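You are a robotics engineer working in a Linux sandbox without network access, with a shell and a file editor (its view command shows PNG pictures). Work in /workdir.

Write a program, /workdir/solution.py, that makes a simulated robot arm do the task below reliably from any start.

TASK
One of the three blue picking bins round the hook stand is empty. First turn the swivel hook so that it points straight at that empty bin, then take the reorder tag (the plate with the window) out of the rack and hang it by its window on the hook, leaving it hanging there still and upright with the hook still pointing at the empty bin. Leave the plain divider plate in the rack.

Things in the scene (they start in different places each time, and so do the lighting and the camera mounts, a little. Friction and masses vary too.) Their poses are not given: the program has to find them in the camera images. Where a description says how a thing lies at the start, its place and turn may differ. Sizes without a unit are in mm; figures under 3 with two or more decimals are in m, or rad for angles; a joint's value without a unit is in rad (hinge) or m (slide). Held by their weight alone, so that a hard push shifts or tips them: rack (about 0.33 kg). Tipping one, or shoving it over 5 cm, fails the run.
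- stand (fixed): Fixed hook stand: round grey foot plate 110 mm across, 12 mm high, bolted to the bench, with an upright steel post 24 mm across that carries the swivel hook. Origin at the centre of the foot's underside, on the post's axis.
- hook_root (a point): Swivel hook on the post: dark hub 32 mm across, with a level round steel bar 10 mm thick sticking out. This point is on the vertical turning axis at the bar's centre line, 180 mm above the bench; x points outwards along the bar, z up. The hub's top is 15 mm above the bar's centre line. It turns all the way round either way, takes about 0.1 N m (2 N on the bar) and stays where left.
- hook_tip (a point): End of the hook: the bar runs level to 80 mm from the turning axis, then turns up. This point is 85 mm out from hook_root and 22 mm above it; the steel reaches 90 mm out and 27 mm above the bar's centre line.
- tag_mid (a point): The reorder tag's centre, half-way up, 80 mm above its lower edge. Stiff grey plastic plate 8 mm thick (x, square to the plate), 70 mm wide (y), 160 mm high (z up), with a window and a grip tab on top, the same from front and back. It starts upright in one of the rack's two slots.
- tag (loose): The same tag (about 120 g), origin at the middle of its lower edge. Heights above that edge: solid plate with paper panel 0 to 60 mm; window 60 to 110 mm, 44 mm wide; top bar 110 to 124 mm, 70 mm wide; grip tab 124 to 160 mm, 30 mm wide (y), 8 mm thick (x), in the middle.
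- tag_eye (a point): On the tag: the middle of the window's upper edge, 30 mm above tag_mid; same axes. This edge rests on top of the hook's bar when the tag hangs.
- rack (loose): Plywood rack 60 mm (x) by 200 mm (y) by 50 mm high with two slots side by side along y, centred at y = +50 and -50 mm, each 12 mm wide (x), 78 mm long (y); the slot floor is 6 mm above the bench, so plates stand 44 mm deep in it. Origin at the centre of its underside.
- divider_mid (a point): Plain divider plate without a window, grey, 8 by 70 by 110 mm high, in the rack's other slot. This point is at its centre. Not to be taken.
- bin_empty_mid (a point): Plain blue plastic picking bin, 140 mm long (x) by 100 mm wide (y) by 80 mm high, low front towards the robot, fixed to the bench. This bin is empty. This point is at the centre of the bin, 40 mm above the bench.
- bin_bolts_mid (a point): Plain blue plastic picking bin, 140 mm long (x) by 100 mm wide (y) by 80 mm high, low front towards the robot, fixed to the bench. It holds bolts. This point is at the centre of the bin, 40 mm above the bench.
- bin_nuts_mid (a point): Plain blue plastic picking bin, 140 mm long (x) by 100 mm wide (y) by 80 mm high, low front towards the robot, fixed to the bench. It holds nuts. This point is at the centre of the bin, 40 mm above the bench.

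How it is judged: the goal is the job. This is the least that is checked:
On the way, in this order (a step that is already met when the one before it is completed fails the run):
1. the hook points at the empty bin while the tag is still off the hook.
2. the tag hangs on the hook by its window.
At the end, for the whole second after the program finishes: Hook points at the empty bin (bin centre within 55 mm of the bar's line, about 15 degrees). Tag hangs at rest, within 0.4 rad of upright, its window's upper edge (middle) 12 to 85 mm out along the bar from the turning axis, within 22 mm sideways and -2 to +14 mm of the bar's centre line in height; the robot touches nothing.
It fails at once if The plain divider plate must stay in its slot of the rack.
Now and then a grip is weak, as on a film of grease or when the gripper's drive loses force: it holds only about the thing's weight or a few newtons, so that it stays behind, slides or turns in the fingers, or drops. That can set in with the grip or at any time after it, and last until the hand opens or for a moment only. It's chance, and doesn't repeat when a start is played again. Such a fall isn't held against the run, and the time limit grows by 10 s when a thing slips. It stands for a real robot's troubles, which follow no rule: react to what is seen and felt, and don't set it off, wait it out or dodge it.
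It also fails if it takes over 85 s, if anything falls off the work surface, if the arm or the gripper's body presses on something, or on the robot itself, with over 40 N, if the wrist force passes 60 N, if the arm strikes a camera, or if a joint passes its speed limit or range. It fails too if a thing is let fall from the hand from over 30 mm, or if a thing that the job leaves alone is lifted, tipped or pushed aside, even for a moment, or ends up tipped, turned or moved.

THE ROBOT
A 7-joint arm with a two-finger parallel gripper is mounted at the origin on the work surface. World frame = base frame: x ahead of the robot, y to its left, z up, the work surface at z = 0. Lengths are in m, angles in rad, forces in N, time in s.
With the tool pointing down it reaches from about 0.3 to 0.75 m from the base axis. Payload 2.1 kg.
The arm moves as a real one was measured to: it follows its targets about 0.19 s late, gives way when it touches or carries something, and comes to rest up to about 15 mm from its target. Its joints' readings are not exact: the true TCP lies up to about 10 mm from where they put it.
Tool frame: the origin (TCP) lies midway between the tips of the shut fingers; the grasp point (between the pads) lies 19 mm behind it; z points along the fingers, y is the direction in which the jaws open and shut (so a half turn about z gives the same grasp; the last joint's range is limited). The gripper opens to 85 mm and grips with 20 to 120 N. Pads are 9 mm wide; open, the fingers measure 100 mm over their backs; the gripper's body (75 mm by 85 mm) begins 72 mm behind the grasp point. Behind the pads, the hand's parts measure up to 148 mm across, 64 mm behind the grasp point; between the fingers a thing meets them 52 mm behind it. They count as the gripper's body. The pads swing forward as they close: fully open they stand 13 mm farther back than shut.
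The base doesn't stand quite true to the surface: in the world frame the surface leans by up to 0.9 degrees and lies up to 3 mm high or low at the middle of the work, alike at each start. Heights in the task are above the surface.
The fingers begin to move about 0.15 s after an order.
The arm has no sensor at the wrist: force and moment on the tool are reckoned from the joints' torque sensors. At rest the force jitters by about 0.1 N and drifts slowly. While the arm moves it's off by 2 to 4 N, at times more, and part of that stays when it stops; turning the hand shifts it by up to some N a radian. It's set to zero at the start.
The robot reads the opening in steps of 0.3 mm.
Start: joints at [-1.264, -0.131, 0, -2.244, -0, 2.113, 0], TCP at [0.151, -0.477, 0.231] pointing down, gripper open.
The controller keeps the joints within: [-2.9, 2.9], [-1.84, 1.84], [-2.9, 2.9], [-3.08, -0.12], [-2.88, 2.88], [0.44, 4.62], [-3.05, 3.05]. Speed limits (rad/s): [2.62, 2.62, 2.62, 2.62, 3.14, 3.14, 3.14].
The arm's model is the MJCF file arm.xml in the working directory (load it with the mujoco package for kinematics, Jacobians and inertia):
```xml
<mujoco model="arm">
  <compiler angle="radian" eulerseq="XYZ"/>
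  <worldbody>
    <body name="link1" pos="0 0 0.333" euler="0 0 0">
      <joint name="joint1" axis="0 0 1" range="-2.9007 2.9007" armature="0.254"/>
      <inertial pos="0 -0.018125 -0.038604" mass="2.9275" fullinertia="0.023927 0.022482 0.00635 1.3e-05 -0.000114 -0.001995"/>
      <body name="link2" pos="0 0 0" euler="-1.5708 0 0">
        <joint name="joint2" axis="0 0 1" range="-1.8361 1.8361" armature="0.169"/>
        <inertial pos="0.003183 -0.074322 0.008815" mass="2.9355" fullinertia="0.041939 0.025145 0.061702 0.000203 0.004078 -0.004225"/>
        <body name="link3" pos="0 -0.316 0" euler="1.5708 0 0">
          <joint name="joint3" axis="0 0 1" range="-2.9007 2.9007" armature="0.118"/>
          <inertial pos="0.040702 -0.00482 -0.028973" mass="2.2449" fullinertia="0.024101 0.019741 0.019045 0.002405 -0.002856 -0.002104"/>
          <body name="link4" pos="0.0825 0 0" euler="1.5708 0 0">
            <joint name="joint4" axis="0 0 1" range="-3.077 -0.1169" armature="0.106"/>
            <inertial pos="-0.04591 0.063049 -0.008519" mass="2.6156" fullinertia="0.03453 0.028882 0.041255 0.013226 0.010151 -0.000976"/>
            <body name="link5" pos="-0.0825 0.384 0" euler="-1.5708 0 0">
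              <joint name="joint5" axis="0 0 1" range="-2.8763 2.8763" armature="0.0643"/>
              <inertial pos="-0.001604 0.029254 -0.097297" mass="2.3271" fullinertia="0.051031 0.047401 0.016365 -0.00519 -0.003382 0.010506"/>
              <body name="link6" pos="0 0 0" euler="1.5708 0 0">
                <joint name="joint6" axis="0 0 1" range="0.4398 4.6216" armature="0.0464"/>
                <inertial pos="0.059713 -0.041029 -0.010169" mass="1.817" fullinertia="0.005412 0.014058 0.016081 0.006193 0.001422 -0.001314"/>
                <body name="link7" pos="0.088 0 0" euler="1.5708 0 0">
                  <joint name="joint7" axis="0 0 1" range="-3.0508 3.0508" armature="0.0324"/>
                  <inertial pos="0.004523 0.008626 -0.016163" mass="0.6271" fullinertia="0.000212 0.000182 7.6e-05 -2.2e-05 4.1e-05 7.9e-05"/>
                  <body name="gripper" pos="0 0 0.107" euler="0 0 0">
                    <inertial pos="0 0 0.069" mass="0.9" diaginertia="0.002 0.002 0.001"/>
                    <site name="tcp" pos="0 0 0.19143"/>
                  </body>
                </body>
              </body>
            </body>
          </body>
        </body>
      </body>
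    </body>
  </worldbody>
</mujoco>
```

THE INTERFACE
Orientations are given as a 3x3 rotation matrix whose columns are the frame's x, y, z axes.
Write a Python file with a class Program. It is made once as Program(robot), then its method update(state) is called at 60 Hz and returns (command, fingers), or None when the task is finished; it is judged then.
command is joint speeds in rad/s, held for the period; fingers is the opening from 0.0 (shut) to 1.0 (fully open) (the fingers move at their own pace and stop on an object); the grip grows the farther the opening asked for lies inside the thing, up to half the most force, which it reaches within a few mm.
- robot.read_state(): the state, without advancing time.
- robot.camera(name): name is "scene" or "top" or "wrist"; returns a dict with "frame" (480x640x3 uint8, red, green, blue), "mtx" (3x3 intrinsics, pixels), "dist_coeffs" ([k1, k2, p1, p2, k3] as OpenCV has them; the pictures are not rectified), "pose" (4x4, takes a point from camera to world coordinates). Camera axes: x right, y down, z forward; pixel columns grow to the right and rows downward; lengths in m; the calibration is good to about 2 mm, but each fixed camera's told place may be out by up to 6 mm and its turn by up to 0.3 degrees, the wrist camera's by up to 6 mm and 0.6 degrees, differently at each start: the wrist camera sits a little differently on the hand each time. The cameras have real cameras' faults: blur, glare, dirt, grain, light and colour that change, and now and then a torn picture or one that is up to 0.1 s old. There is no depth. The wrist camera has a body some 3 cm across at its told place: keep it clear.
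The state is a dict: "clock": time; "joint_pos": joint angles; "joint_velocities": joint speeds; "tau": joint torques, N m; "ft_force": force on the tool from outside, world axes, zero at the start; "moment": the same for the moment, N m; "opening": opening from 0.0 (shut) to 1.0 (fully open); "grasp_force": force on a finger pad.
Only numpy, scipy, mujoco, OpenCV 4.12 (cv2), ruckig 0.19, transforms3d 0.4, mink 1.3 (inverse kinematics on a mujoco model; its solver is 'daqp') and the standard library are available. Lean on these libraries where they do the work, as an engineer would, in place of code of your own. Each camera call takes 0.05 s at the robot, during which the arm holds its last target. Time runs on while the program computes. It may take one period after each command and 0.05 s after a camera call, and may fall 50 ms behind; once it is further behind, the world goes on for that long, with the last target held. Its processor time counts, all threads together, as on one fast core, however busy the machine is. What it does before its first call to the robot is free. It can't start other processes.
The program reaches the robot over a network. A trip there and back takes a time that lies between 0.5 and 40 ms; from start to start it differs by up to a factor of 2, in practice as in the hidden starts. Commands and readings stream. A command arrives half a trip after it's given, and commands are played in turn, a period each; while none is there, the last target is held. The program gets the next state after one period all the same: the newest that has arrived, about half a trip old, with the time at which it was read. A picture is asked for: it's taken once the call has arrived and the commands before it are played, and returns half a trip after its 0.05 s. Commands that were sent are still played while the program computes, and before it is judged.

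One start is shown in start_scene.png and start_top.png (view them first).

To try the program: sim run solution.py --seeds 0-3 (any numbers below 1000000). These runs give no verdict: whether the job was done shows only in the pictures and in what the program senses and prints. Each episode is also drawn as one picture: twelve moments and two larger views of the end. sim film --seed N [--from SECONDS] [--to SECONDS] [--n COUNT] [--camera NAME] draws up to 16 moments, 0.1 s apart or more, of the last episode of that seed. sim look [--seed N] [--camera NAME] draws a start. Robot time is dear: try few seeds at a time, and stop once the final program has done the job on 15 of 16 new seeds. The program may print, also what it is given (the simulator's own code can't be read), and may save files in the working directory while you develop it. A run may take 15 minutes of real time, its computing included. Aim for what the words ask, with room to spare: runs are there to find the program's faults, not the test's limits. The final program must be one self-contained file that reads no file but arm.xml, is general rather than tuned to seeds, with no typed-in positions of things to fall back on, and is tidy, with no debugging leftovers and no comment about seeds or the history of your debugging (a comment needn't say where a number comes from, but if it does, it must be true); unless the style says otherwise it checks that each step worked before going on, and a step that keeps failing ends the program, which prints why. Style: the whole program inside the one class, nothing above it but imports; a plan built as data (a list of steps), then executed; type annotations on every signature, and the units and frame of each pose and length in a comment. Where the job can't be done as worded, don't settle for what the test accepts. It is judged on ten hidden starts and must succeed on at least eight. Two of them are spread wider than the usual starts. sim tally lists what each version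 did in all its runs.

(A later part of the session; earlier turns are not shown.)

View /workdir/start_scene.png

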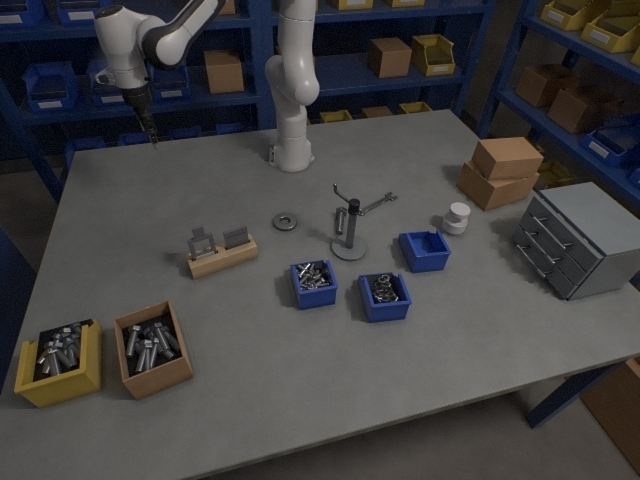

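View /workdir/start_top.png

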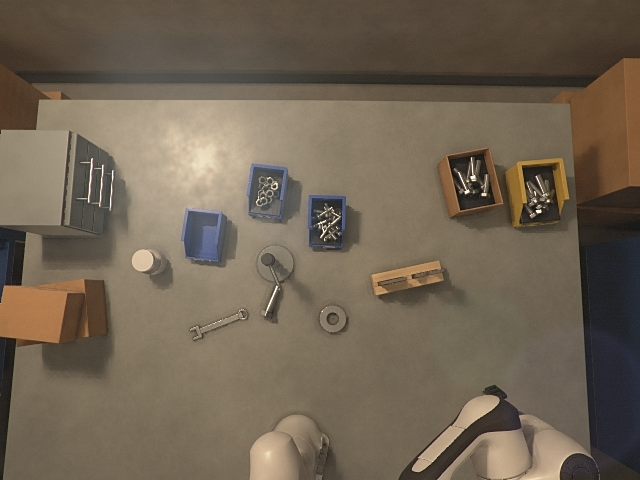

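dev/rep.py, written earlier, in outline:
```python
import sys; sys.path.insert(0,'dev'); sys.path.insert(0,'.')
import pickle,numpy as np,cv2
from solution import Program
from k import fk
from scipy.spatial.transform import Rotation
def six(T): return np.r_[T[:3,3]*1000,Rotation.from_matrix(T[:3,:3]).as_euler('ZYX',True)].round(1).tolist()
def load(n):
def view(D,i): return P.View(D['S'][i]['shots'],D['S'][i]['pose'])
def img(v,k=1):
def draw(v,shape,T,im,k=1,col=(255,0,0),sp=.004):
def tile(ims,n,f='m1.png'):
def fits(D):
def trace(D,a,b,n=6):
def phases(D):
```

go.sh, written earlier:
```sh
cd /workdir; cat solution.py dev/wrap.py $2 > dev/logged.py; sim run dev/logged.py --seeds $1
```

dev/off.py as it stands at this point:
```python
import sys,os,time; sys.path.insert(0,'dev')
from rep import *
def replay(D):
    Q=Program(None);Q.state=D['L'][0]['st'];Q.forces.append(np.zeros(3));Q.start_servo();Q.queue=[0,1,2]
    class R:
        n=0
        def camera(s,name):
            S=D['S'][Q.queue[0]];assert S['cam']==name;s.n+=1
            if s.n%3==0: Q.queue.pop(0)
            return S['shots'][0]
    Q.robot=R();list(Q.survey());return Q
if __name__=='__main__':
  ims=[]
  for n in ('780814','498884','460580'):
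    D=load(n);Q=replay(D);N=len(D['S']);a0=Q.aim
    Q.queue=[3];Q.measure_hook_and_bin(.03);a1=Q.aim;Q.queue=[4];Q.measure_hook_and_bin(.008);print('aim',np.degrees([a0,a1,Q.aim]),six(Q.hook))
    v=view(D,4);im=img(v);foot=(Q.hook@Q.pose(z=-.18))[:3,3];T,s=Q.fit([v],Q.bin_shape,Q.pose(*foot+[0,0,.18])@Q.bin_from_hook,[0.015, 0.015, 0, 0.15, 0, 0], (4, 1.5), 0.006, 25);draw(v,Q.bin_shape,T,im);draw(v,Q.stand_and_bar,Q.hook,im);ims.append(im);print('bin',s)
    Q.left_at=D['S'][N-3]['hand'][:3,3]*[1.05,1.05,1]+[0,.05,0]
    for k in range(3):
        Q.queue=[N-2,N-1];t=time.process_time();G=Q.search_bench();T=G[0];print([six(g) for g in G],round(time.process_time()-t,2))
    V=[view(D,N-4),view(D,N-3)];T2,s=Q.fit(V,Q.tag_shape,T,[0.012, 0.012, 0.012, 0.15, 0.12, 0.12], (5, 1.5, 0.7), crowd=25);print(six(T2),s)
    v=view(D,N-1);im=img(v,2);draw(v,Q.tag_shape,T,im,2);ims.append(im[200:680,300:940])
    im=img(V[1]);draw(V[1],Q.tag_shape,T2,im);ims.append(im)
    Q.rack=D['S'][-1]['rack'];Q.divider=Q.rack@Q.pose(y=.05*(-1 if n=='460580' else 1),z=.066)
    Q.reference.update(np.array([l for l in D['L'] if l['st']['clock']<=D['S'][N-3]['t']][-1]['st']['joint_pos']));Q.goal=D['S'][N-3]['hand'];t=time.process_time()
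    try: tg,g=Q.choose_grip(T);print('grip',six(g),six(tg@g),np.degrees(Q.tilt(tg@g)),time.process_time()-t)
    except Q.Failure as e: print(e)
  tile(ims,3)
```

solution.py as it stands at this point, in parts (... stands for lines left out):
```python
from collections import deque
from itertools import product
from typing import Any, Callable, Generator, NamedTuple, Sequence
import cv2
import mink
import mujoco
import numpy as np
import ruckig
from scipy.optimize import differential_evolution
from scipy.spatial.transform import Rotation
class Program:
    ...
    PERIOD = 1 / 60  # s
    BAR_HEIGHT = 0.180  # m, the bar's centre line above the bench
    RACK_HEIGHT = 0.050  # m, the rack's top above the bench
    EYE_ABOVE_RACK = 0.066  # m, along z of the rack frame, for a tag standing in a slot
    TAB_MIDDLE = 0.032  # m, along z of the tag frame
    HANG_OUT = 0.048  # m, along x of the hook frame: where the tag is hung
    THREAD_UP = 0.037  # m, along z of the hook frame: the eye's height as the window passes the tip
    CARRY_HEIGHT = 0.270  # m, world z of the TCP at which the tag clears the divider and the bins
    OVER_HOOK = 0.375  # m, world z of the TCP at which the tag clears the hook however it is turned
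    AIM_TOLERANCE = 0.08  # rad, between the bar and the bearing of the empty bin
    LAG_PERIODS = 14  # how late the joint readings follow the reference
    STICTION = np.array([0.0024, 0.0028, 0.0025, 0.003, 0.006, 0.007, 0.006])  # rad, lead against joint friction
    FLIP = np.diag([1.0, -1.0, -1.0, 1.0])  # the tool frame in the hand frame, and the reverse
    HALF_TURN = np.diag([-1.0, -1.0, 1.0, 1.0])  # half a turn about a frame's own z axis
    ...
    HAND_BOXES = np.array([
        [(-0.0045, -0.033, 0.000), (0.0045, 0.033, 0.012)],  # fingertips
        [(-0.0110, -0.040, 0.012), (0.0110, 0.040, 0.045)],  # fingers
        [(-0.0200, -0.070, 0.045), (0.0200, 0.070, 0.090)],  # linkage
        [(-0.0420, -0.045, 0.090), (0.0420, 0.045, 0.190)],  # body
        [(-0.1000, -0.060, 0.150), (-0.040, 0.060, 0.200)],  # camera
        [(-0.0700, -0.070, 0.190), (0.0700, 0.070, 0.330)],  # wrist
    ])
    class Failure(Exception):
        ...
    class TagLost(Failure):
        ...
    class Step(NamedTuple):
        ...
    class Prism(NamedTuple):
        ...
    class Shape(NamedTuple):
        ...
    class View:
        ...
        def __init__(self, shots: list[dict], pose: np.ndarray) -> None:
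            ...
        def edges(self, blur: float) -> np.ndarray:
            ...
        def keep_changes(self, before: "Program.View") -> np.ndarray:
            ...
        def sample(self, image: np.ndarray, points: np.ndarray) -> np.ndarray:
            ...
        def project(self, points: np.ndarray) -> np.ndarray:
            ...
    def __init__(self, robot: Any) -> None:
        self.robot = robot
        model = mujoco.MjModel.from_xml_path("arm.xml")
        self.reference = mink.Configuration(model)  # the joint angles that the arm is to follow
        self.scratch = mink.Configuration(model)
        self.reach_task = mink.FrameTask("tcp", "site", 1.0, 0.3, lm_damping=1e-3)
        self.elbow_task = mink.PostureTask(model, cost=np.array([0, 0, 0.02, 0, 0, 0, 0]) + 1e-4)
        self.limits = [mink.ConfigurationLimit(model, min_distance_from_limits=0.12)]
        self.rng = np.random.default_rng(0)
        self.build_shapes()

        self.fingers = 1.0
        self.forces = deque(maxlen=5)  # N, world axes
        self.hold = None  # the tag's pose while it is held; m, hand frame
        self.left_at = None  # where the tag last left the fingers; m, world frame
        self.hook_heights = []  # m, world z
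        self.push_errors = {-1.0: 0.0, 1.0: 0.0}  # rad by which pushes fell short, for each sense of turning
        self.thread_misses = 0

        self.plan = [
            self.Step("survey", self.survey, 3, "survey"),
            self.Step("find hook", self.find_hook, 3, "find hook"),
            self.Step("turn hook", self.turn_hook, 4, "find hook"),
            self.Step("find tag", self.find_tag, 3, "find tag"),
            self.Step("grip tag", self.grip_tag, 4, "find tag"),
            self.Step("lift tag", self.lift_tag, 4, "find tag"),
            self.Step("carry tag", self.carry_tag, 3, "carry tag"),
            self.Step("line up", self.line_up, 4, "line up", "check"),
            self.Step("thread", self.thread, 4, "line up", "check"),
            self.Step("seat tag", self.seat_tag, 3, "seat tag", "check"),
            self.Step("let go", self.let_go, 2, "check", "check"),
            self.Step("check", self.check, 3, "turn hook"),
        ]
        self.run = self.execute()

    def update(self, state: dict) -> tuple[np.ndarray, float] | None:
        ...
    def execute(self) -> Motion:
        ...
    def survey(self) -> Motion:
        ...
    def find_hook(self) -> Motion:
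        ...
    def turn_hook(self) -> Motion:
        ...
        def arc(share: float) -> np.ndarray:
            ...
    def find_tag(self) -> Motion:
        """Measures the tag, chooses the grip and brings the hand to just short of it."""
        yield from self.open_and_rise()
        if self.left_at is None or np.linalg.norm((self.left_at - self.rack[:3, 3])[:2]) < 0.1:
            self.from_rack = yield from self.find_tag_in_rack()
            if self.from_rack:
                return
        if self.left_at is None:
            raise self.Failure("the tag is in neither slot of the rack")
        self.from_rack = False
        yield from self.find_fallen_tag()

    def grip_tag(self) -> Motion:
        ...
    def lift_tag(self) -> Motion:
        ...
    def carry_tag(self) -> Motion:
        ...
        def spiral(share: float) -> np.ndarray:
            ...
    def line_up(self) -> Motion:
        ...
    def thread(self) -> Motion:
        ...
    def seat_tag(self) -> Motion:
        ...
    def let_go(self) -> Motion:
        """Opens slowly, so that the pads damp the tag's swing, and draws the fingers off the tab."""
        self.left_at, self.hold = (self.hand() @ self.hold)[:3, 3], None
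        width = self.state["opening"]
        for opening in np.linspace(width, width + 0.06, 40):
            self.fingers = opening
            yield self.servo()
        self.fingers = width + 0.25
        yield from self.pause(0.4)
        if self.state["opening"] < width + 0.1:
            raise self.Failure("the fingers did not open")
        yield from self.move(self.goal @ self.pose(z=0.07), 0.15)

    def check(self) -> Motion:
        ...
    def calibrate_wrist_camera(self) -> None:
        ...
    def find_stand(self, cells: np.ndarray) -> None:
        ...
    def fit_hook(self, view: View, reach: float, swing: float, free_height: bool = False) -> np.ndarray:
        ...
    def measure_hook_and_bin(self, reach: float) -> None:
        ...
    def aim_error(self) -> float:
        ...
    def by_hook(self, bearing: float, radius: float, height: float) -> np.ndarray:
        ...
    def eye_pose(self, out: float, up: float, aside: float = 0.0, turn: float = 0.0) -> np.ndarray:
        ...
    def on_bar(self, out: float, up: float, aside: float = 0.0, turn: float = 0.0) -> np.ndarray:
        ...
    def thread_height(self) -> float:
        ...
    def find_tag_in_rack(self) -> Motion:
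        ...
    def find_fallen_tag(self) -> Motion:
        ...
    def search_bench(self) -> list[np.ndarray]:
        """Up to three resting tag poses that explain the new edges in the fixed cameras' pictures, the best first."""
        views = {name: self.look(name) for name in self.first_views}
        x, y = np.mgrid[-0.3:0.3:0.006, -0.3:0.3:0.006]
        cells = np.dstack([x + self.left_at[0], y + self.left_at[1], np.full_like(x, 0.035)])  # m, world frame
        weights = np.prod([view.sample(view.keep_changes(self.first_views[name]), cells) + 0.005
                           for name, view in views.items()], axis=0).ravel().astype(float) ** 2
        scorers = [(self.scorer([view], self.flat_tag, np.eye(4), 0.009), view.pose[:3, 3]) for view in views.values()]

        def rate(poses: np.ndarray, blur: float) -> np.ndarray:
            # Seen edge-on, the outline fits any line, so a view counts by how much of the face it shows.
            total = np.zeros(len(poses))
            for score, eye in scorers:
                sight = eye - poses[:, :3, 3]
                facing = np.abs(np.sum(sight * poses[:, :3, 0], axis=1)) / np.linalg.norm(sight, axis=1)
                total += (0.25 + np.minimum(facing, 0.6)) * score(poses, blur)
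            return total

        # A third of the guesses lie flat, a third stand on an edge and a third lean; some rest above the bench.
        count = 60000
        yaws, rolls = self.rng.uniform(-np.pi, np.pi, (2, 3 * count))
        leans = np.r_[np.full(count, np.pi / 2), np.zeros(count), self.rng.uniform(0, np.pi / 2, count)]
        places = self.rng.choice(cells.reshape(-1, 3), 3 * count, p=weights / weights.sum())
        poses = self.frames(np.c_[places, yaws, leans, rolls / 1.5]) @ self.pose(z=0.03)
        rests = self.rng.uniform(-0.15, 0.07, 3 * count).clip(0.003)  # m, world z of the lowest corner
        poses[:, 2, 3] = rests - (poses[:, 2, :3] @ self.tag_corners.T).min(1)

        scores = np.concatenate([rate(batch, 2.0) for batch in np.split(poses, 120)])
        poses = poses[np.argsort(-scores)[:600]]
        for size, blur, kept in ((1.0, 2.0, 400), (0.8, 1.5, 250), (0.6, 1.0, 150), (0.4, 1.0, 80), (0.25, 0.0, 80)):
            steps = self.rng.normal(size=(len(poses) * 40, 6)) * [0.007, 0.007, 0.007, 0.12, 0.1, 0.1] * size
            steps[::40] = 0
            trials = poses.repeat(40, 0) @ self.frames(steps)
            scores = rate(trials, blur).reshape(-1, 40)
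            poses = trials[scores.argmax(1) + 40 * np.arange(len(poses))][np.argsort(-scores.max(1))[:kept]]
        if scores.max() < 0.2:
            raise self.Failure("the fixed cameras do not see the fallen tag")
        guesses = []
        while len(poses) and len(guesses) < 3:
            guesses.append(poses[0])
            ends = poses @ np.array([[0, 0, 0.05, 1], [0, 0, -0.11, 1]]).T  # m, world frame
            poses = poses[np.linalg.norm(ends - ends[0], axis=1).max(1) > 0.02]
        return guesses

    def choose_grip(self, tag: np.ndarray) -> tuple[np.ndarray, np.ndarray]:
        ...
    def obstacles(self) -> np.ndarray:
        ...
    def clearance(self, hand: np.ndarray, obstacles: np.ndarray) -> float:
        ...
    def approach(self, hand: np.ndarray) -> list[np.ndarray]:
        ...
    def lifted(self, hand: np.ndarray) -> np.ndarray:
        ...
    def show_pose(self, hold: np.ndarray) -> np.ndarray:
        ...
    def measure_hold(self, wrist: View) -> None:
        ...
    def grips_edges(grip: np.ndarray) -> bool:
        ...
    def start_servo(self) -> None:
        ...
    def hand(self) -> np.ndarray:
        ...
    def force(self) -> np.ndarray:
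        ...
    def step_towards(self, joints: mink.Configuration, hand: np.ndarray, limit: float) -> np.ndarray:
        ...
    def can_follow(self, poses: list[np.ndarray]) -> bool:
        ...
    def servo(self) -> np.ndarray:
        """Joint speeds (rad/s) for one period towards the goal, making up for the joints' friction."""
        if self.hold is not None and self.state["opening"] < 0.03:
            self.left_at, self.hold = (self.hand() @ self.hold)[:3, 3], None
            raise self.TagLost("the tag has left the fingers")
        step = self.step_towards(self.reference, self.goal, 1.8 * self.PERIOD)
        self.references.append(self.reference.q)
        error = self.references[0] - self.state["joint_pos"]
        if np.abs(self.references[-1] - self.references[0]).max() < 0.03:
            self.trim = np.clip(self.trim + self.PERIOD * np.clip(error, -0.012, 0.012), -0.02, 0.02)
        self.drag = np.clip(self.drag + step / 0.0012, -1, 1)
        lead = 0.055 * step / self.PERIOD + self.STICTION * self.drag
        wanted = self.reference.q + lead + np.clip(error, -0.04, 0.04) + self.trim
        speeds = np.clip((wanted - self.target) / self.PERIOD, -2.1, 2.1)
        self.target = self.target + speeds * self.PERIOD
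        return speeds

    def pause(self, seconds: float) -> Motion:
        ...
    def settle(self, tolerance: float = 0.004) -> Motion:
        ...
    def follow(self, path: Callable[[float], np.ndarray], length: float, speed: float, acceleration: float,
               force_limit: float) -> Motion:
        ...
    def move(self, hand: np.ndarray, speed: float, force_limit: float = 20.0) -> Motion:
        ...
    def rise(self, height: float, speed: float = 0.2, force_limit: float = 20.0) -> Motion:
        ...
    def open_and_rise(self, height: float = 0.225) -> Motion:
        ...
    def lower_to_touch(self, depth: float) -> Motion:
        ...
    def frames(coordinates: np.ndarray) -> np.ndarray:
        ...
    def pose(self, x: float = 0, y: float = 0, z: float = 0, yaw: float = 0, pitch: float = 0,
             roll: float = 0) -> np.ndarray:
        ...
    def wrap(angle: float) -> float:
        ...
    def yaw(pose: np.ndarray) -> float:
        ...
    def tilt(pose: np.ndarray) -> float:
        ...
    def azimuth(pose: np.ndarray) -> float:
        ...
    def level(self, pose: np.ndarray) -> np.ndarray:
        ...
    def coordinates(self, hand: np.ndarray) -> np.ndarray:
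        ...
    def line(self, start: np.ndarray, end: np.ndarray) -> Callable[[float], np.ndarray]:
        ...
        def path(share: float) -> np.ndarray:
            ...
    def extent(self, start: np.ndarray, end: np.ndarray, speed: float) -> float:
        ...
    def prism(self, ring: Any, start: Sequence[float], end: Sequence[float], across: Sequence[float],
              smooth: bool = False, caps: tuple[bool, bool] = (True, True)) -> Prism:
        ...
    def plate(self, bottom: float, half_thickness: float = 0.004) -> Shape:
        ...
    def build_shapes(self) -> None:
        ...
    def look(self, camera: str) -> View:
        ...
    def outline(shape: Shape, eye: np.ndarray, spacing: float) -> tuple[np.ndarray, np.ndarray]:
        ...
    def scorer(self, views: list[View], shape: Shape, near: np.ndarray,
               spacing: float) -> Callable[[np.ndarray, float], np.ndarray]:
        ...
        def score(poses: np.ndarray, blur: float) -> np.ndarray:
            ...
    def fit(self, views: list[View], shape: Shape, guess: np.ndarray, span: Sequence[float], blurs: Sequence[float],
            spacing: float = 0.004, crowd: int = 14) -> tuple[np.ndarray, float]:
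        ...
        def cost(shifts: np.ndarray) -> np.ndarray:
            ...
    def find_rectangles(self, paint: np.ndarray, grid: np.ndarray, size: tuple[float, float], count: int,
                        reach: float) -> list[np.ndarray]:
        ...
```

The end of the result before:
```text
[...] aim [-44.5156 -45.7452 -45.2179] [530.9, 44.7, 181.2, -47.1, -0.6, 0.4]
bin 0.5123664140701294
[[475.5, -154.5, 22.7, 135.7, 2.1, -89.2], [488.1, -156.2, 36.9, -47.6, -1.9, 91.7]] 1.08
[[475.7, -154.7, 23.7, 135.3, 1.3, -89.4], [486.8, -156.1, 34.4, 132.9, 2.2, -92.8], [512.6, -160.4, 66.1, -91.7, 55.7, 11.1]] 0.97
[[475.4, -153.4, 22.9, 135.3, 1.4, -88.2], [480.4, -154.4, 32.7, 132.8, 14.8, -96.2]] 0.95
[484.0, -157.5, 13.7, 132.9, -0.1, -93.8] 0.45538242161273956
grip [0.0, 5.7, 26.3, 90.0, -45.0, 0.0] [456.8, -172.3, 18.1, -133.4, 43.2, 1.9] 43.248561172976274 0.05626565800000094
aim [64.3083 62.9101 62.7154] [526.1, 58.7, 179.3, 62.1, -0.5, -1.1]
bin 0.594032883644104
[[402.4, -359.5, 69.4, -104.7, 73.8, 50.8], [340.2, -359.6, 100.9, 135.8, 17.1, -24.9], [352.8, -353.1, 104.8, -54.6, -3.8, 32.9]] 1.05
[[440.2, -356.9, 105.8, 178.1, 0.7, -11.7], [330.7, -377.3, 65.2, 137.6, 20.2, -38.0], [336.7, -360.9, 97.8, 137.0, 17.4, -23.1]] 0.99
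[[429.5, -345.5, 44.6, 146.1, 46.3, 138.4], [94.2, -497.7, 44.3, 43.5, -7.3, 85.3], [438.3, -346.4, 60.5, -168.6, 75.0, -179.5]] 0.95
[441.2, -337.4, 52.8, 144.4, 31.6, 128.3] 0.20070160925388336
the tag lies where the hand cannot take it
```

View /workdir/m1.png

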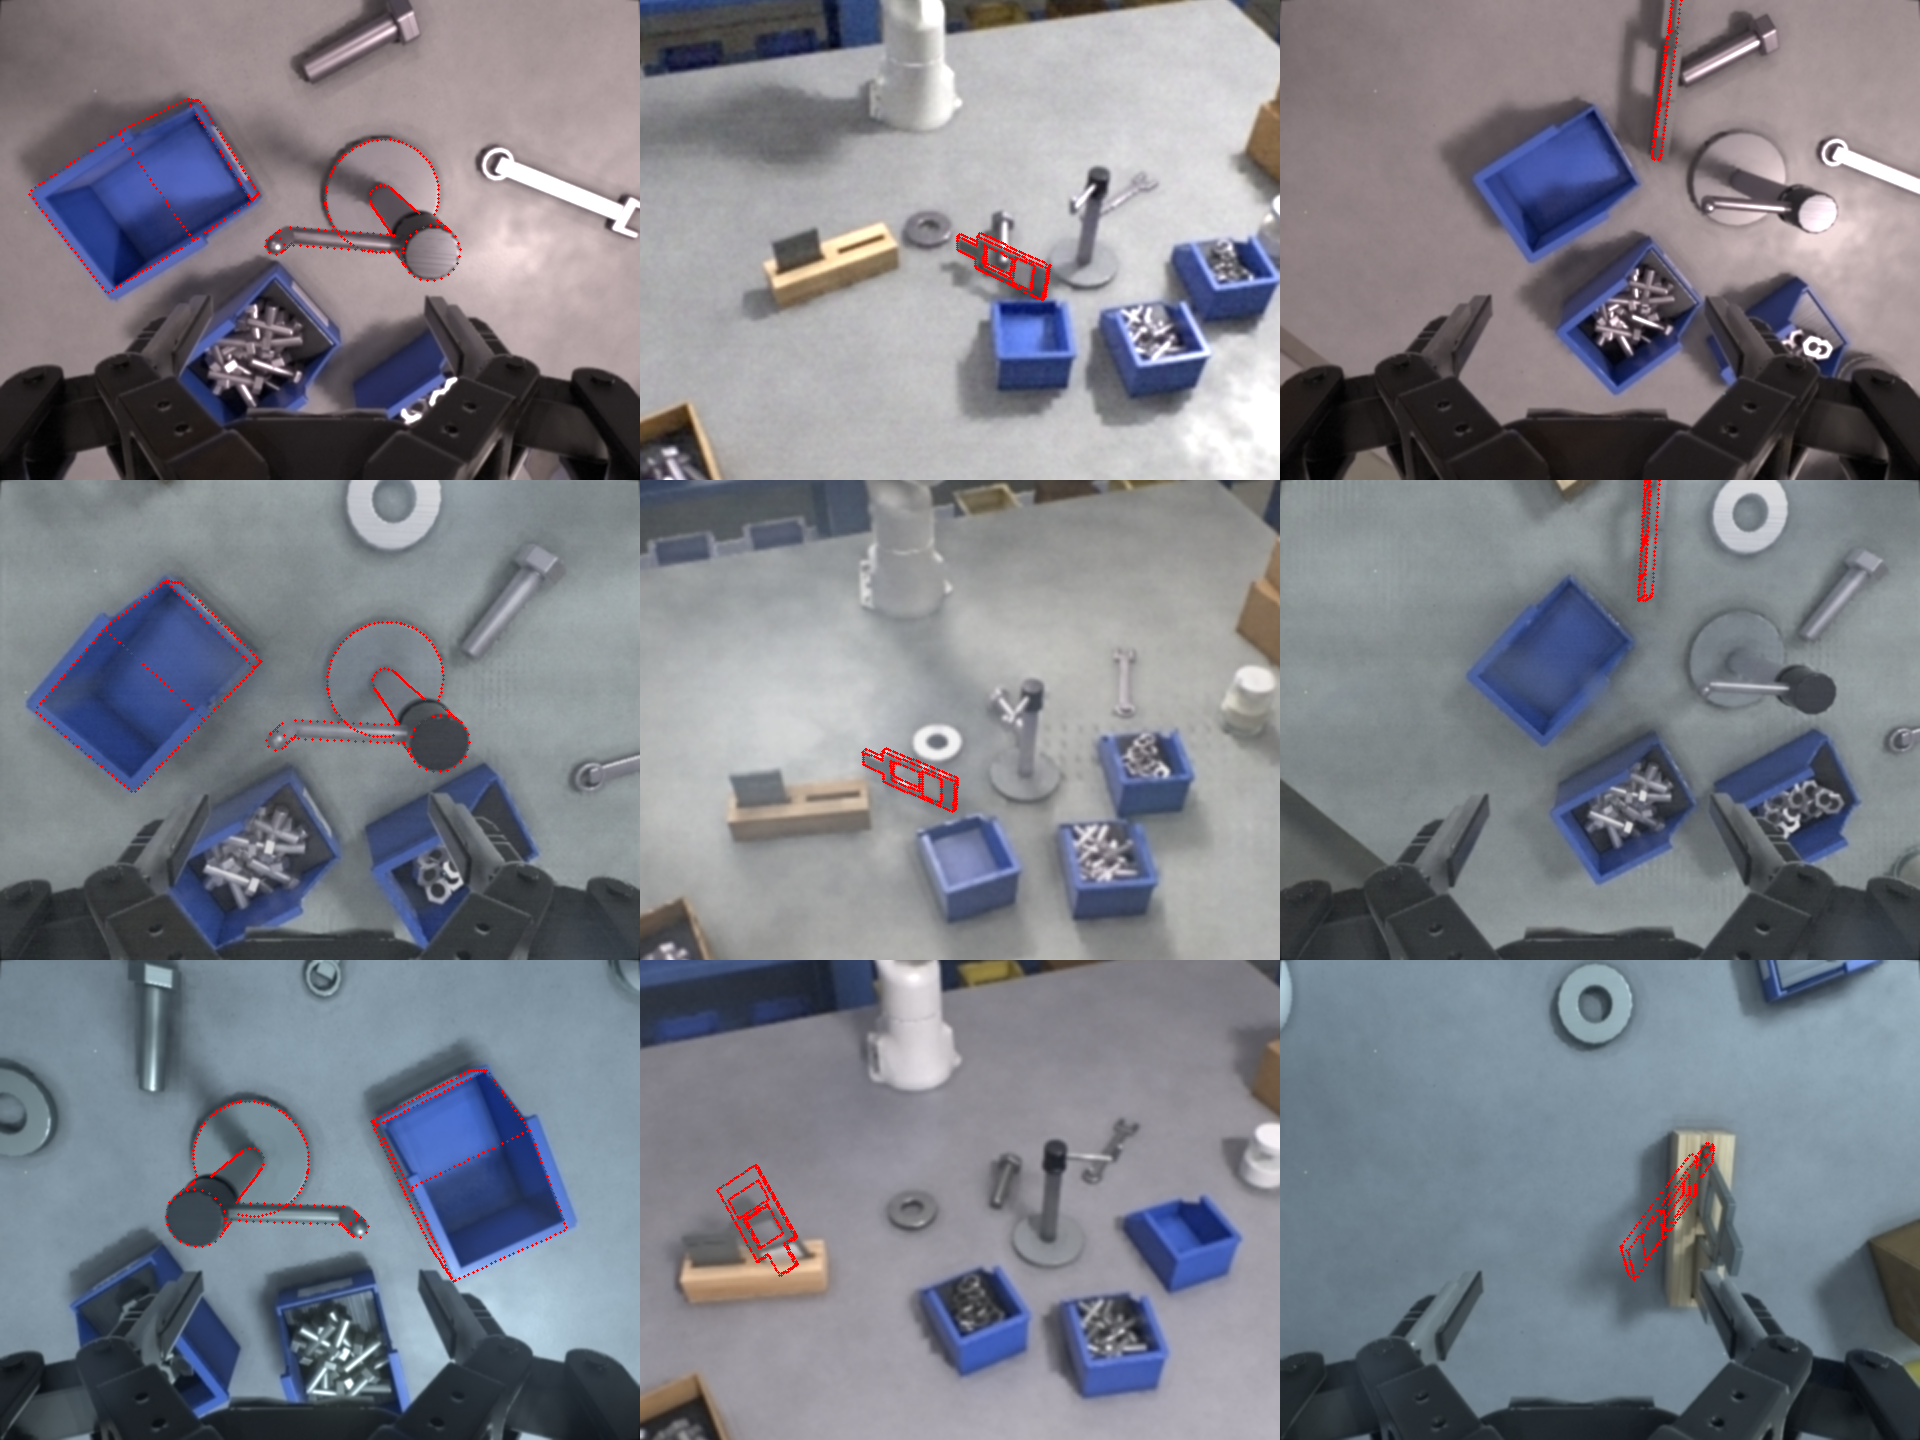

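```bash
cd /workdir; python3 - <<'E'
s=open('solution.py').read()
def sub(a,b,new):
    global s
    i=s.index(a);j=s.index(b,i);s=s[:i]+new+s[j:]
def rep(a,b):
    global s
    assert a in s,a; s=s.replace(a,b)
rep("self.left_at = None  # where the tag last left the fingers; m, world frame","self.left_at = None  # the tag's pose as it last left the fingers; m, world frame")
rep("(self.left_at - self.rack[:3, 3])[:2]","(self.left_at - self.rack)[:2, 3]")
rep("self.left_at, self.hold = (self.hand() @ self.hold)[:3, 3], None","self.left_at, self.hold = self.hand() @ self.hold, None")
rep("x + self.left_at[0], y + self.left_at[1]","x + self.left_at[0, 3], y + self.left_at[1, 3]")
sub("        # A third of the guesses","        poses = poses[np.argsort(-scores)[:600]]",'''        def lowest(poses: np.ndarray) -> np.ndarray:
            return poses[:, 2, 3] + (poses[:, 2, :3] @ self.tag_corners.T).min(1)

        # Guesses that lie flat, stand on an edge or lean where things have changed, mostly on the bench itself,
        # and guesses that have toppled within the plane in which the tag fell.
        count = 48000
        yaws, rolls = self.rng.uniform(-np.pi, np.pi, (2, 3 * count))
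        leans = np.r_[np.full(count, np.pi / 2), np.zeros(count), self.rng.uniform(0, np.pi / 2, count)]
        places = self.rng.choice(cells.reshape(-1, 3), 3 * count, p=weights / weights.sum())
        toppled = self.rng.normal(size=(count, 6)) * [0.01, 0.06, 0, 0.05, 0.03, 0.9]
        poses = np.concatenate([self.frames(np.c_[places, yaws, leans, rolls / 1.5]),
                                self.level(self.left_at) @ self.frames(toppled)]) @ self.pose(z=0.03)
        rests = np.r_[self.rng.uniform(-0.15, 0.07, 3 * count), self.rng.uniform(-0.04, 0.07, count)]  # m, world z
        poses[:, 2, 3] += rests.clip(0.002) - lowest(poses)

        scores = np.concatenate([rate(batch, 2.0) for batch in np.split(poses, 120)])
''')
rep("            scores = rate(trials, blur)","            trials[:, 2, 3] -= lowest(trials).clip(max=0)\n            scores = rate(trials, blur)")
open('solution.py','w').write(s)
s=open('dev/off.py').read()
s=s.replace("Q.left_at=D['S'][N-3]['hand'][:3,3]*[1.05,1.05,1]+[0,.05,0]","st=[l['st'] for l in D['L'] if l['w'][:4] in ('line','thre','carr')][-1];Q.left_at=fk(st['joint_pos'])@Q.FLIP@Q.pose(yaw=np.pi/2)")
open('dev/off.py','w').write(s)
E
OMP_NUM_THREADS=1 timeout 300 python3 dev/off.py
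cat >> dev/wrap.py <<'E'
    def lower_to_touch(s,d):
        yield from super().lower_to_touch(d)
        if s.hold is not None: print('  touch',six(np.linalg.inv(s.level(s.hook))@s.hand()@s.hold))
    def choose_grip(s,tag):
        print('  fallen',six(tag)); r=super().choose_grip(tag); print('  grip',six(r[1]),'tilt',round(np.degrees(s.tilt(r[0]@r[1])))); return r
    def check(s):
        try: yield from super().check()
        finally:
            f=s.F[-1]; print('  hang',six(np.linalg.inv(s.level(s.hook))@f['T']),round(f['score'],2))
    def measure_hold(s,w):
        e=s.hand()@s.hold; super().measure_hold(w); f=s.F[-1]; print('  hold',six(np.linalg.inv(e)@f['T']),round(f['score'],2))
E
timeout 1500 bash dev/go.sh 9-12
```

```text
aim [-46.6831 -47.4715 -49.0905] [499.1, 149.7, 183.5, -51.1, -0.5, 0.7]
bin 0.5553250312805176
[[465.8, -8.1, 36.0, 129.5, 1.5, -89.5], [466.9, -33.5, 73.5, -36.8, 34.9, 115.8], [473.0, -13.0, 46.8, 134.3, -1.9, -83.7]] 1.12
[[464.8, -9.2, 36.0, -52.1, -0.7, 92.9], [475.6, -11.9, 47.0, -44.7, 0.5, 83.8], [466.7, -34.1, 55.6, -31.8, 34.6, 122.6]] 1.01
[[467.2, -7.9, 36.2, 129.3, -0.0, -90.3], [466.4, -35.7, 74.8, -39.1, 36.8, 110.8], [475.0, -12.9, 47.8, 136.3, -2.9, -83.1]] 1.02
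[461.8, -10.6, 19.9, 127.5, -5.8, -86.9] 0.6375268399715424
grip [0.0, 11.3, 20.7, 90.0, -45.0, 0.0] [451.3, -20.9, 24.8, -140.7, 45.3, -0.0] 45.289203957209224 0.0596085069999992
aim [-44.5156 -45.7452 -45.2179] [530.9, 44.7, 181.2, -47.1, -0.6, 0.4]
bin 0.5123664140701294
[[487.3, -155.8, 35.6, -47.7, -1.9, 92.9], [510.0, -158.3, 60.9, -91.4, 58.2, 16.2]] 1.12
[[486.3, -156.5, 35.0, 133.9, 1.0, -90.2], [516.0, -160.1, 66.7, -92.0, 54.1, 7.7], [501.8, -159.2, 52.7, 133.1, 2.3, -91.5]] 1.05
[[486.7, -156.8, 36.1, -47.4, -1.0, 92.2], [504.2, -158.7, 54.3, 133.9, 0.7, -91.7], [510.2, -158.0, 61.3, -90.3, 57.9, 17.4]] 1.07
[480.5, -156.8, 19.5, -47.1, 4.9, 88.7] 0.4219578206539154
grip [0.0, 5.7, 26.3, 90.0, -45.0, 0.0] [467.6, -174.5, 29.4, -136.3, 47.2, 1.4] 47.25517397014717 0.09882439200000093
aim [64.3083 62.9101 62.7154] [526.1, 58.7, 179.3, 62.1, -0.5, -1.1]
bin 0.594032883644104
[[473.2, -354.8, 133.5, -10.3, -2.1, 19.7], [452.0, -354.2, 115.1, -14.8, -3.8, 19.7], [447.7, -356.6, 114.7, -8.6, 6.0, 15.2]] 1.12
[[472.8, -354.3, 134.4, -12.8, -4.5, 21.3], [452.3, -354.6, 116.0, -15.4, -3.8, 20.2], [471.5, -353.8, 130.5, -10.3, 5.6, 15.3]] 1.03
[[473.8, -354.1, 137.3, -12.2, -3.5, 19.2], [452.1, -354.8, 114.8, -14.5, -4.5, 21.7], [449.0, -356.2, 115.2, -9.6, 3.4, 16.9]] 1.05
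[456.3, -365.4, 126.4, -13.9, 0.0, 15.4] 0.6506450772285461
grip [-0.0, -4.1, 16.5, 90.0, 15.0, 0.0] [471.0, -363.1, 151.6, 78.1, -4.2, -3.5] 5.442663177780929 0.11799015499999932
seed 9: ran (74.98 s, 4.62 s of it while the program computed)
  peaks (forces smoothed over 0.04 s; joint_speed as a share of its limit): {'wrist_N': 40.33, 'joint_speed': 0.55}
  printed:
    13.6 s, find tag: the tag is in neither slot of the rack.
      hold [0.0, -0.4, -1.7, 0.0, 0.0, 1.3] 0.61
      touch [47.5, 0.3, 7.7, -0.1, 0.1, 0.0]
      hang [37.1, 15.1, 5.1, -20.7, -7.4, -14.9] 0.26
    31.8 s, check: the tag is not on the hook.
      fallen [583.3, 106.0, 182.8, 16.9, -1.0, -22.2]
      grip [0.0, 4.1, 16.5, 90.0, -15.0, 0.0] tilt 7
    55.0 s, lift tag: the hand ran into something.
      fallen [575.4, 111.5, 182.7, 24.6, -0.8, -24.5]
      grip [0.0, 0.0, 16.0, 90.0, 0.0, 0.0] tilt 25
    71.7 s, lift tag: the hand ran into something.
    72.6 s, find tag: the hand ran into something.
    73.6 s, find tag: the hand ran into something.
    Giving up: the step 'find tag' keeps failing.
    data/r_830746.pkl
seed 10: stopped at 85.00 s: out of time (85.0 s, 6.56 s of it while the program computed)
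  peaks (forces smoothed over 0.04 s; joint_speed as a share of its limit): {'wrist_N': 22.26, 'joint_speed': 0.7}
  printed:
      hold [0.0, -3.0, 1.9, 0.0, 0.0, 0.4] 0.7
      touch [47.5, 0.4, 5.9, -0.1, 0.0, -0.0]
      hang [29.2, 18.2, 8.2, -13.9, -2.0, 11.9] 0.24
    31.6 s, check: the tag is not on the hook.
    38.4 s, turn hook: the hook is 118 degrees off the empty bin.
      fallen [536.9, 147.9, 180.7, 129.6, 1.2, -2.8]
      grip [0.0, 0.0, 16.0, 90.0, 0.0, 0.0] tilt 3
    56.8 s, lift tag: the hand ran into something.
      fallen [536.0, 150.8, 186.7, -52.6, 0.1, 1.1]
      grip [0.0, 0.0, 16.0, 90.0, 0.0, 0.0] tilt 1
    71.8 s, lift tag: the hand ran into something.
      fallen [536.8, 153.0, 186.6, 128.3, -0.8, -1.1]
      grip [0.0, 4.1, 16.5, 90.0, -15.0, 0.0] tilt 14
seed 11: ran (32.73 s, 1.48 s of it while the program computed)
  peaks (forces smoothed over 0.04 s; joint_speed as a share of its limit): {'wrist_N': 5.33, 'joint_speed': 0.39}
  printed:
      hold [0.0, 2.2, 2.5, -0.0, 0.0, 0.7] 0.69
      touch [47.5, 0.0, 4.9, 0.0, 0.0, 0.0]
      hang [49.2, 1.3, 1.9, -0.2, -0.0, -0.9] 0.74
    Done: the tag hangs still, and the hook is 1.3 degrees off the empty bin.
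    data/r_494044.pkl
seed 12: ran (35.82 s, 1.49 s of it while the program computed)
  peaks (forces smoothed over 0.04 s; joint_speed as a share of its limit): {'wrist_N': 3.86, 'joint_speed': 0.43}
  printed:
    22.1 s: the tag has slid -5 mm and turned -0 degrees.
      hold [0.0, -0.6, 7.6, 0.0, 0.0, -0.7] 0.63
      touch [47.5, -0.0, 6.3, -0.1, 0.1, 0.1]
      hang [48.9, -0.8, 0.9, 0.2, -0.0, -1.0] 0.7
    Done: the tag hangs still, and the hook is -1.4 degrees off the empty bin.
    data/r_745598.pkl
seed 9 drawn, picture: /workdir/pics/film_31_9.png
seed 10 drawn, picture: /workdir/pics/film_31_10.png
seed 11 drawn, picture: /workdir/pics/film_31_11.png
seed 12 drawn, picture: /workdir/pics/film_31_12.png
4 run
```

```bash
cd /workdir; python3 - <<'E'
import sys,os; sys.path.insert(0,'dev')
from rep import *
D=load('830746');D['F']=[f for f in D['F'] if f['t']<33];fits(D);trace(D,26,30.5,10);pics(D,range(3,15))
E
sim film --seed 10 --from 25 --to 33 --n 16 --camera wrist
```

View /workdir/m1.png

```text
0.1 calibrate_wrist_camera pads [0] [-0.7, 3.0, 0.7, 0.0, 0.0, 0.0] 1.12
0.1 calibrate_wrist_camera pads [0] [-0.7, 3.0, 0.7, 0.0, 0.0, 0.0] 1.12
0.1 find_stand stand [1, 2] [523.4, 73.3, 180.0, 0.0, 0.0, 0.0] 0.58
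0.1 find_stand stand [1] [524.2, 74.7, 180.0, 0.0, 0.1, 0.8] 0.77
0.1 find_stand stand [2] [515.6, 76.0, 180.0, 0.0, 0.5, 0.8] 0.90
3.4 fit_hook stand [3] [525.1, 68.0, 180.0, 0.0, -0.7, -0.2] 0.59
3.4 fit_hook stand_and_bar [3] [525.0, 67.3, 181.2, -156.2, 0.7, -0.1] 1.06
3.4 measure_hook_and_bin bin_shape [3] [734.0, 126.2, 1.2, -7.5, 0.0, 0.0] 0.50
11.5 fit_hook stand [4] [524.1, 68.0, 181.2, -156.2, 1.0, -0.3] 0.62
11.5 fit_hook stand_and_bar [4] [524.5, 68.5, 181.8, 13.5, -0.8, 0.2] 1.02
11.5 measure_hook_and_bin bin_shape [4] [739.6, 126.4, 1.8, -8.4, 0.0, 0.0] 0.52
13.6 find_tag_in_rack rack_shape [5] [457.1, -247.1, 50.9, 6.4, 0.8, -0.4] 0.88
13.6 <genexpr> tag_head [5] [445.8, -199.9, 116.9, 6.8, 1.6, 0.0] 0.42
13.6 <genexpr> tag_head [5] [465.3, -298.6, 116.9, 5.9, 2.8, -0.0] 0.38
14.8 find_tag_in_rack rack_shape [6] [458.2, -247.8, 54.6, 6.3, 1.6, 1.2] 0.80
14.8 <genexpr> tag_head [6] [448.3, -196.8, 120.6, 6.3, -0.3, 0.0] 0.31
14.8 <genexpr> tag_head [6] [455.3, -296.2, 120.5, 6.0, -1.6, -0.0] 0.65
16.4 find_tag_in_rack rack_shape [7] [451.8, -249.9, 51.8, 7.1, 1.6, 1.2] 0.60
16.4 find_tag_in_rack racked_tag [7] [452.6, -298.4, 117.8, 5.9, -0.3, 0.0] 0.80
22.4 measure_hold tag_shape [9] [652.4, 98.3, 249.2, 13.8, -0.4, 1.5] 0.61
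22.4 fit_hook stand [8] [524.5, 69.5, 181.8, 13.5, -1.0, 0.4] 0.61
22.4 fit_hook stand_and_bar [8] [524.2, 69.7, 181.8, 13.4, -1.0, 0.1] 0.93
26.3 fit_hook stand [10] [523.8, 68.1, 181.7, 13.5, -1.0, 0.3] 0.54
26.3 fit_hook stand_and_bar [10] [524.0, 68.2, 181.8, 13.6, -0.8, 0.3] 0.89
31.8 fit_hook stand [11] [521.2, 69.3, 181.7, 13.6, -1.8, -0.9] 0.59
31.8 fit_hook stand_and_bar [11] [520.6, 70.3, 181.7, -80.7, -1.4, 2.1] 0.79
31.8 check tag_shape [11] [541.5, 36.2, 186.8, -101.3, -7.4, -14.9] 0.26
26.03 seat_tag/settle [571.  80. 219.] [-1.4  0.4  1.8] [-1.2 -1.  -1.4] [ 0.   -0.08  0.06] 0.00 0.072 59.8
26.20 seat_tag/settle [571.  80. 219.] [-1.5  0.3 -0.7] [-1.4 -0.6 -1.3] [ 0.   -0.09  0.09] 0.00 0.072 59.8
26.62 seat_tag/move/follow [571.  80. 219.] [-0.8  0.4 -0.7] [-1.4 -0.5 -1.5] [-0.01 -0.08  0.1 ] 0.00 0.072 59.8
26.79 seat_tag/lower_to_touch/lower_to_touch [571.  79. 218.] [-0.5  0.5  0.7] [-1.6 -0.4 -1.5] [-0.01 -0.09  0.12] 0.00 0.072 59.8
26.96 seat_tag/lower_to_touch/lower_to_touch [571.  79. 214.] [-0.4  0.4  3.9] [-1.6 -0.3 -1.4] [-0.01 -0.08  0.12] 0.00 0.072 59.8
27.12 seat_tag/lower_to_touch/lower_to_touch [571.  79. 211.] [-1.   0.2  5.2] [-1.6 -0.1 -0.4] [ 0.07 -0.12  0.11] 0.00 0.072 59.8
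27.29 seat_tag/lower_to_touch/lower_to_touch [571.  79. 208.] [-1.1  0.2  4.6] [-2.5 -0.5 -0.5] [ 0.07 -0.15  0.19] 0.00 0.072 59.8
27.46 seat_tag/lower_to_touch/lower_to_touch [571.  79. 204.] [-0.8  0.2  4.1] [-1.1 -0.  -0.7] [ 0.04 -0.1   0.1 ] 0.00 0.072 59.8
27.62 seat_tag/lower_to_touch/lower_to_touch [571.  79. 201.] [-0.5  0.2  4.6] [-1.1 -0.2 -0.4] [ 0.07 -0.12  0.09] 0.00 0.072 59.8
27.79 seat_tag/lower_to_touch/lower_to_touch [571.  79. 203.] [-0.6  0.2 -0. ] [-2.2 -0.7  5.2] [-0.04  0.59  0.04] 0.00 0.072 60.7
27.96 seat_tag/settle [571.  79. 203.] [0.5 0.3 1.1] [-1.1 -0.7 -1.1] [-0.05 -0.01  0.05] 0.00 0.072 59.8
28.12 let_go [571.  79. 203.] [0.1 0.3 0.6] [-1.1 -0.7 -2.1] [-0.03  0.02  0.05] 0.08 0.072 59.8
28.29 let_go [571.  79. 203.] [0.  0.2 0.5] [-1.1 -0.8 -1.7] [-0.01 -0.03  0.05] 0.10 0.082 31.7
28.46 let_go [571.  79. 203.] [0.  0.2 0.5] [-1.  -0.7 -0.5] [ 0.02 -0.04  0.05] 0.11 0.095 0.0
28.62 let_go [571.  79. 203.] [0.  0.1 0.5] [-0.9 -0.6 -0.7] [-0.01 -0.04  0.05] 0.13 0.112 0.0
28.79 let_go/pause [571.  79. 203.] [0.1 0.1 0.5] [-0.9 -0.6 -0.6] [ 0.   -0.05  0.05] 0.32 0.126 0.0
28.96 let_go/pause [571.  79. 203.] [0.1 0.1 0.5] [-0.9 -0.5 -0.6] [-0.01 -0.04  0.05] 0.32 0.310 0.0
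29.12 let_go/move/follow [571.  79. 203.] [0.1 0.1 0.4] [-0.8 -0.8 -0.7] [-0.02 -0.04  0.04] 0.32 0.320 0.0
29.29 let_go/move/follow [571.  79. 210.] [ 0.1  0.1 -6.9] [-1.1 -0.7 -1. ] [-0.04 -0.02  0.05] 0.32 0.320 0.0
29.46 let_go/move/follow [571.  79. 232.] [  3.3   0.6 -23.8] [-1.2 -0.7 -2.7] [-0.11 -0.02  0.09] 0.32 0.320 0.0
29.62 let_go/move/follow [571.  79. 257.] [  3.4   0.6 -30. ] [ 0.1 -2.6 -1.4] [ 0.01  0.03 -0.12] 0.32 0.320 0.0
29.79 let_go/move/follow [571.  79. 271.] [  2.7   0.5 -18.7] [-0.6 -0.4 -1.3] [-0.14  0.04  0.04] 0.32 0.320 0.0
29.96 check/check/open_and_rise/pause [571.  79. 273.] [ 2.   0.4 -3.6] [-1.6 -1.4 -1.2] [-0.13  0.04  0.06] 0.52 0.320 0.0
30.12 check/check/open_and_rise/pause [571.  79. 273.] [ 1.2  0.3 -0.7] [-1.  -0.9 -2.3] [-0.15  0.03  0.04] 0.52 0.365 0.0
30.29 check/check/open_and_rise/rise/move/follow [571.  79. 273.] [1.4 0.3 0.1] [-0.9 -0.5 -2. ] [-0.14  0.02  0.06] 0.52 0.521 0.0
30.46 check/check/open_and_rise/rise/move/follow [571.  79. 280.] [ 1.   0.2 -6.3] [-1.  -0.6 -2.1] [-0.13  0.03  0.06] 0.52 0.521 0.0
picture: /workdir/pics/part_0_10.png
```

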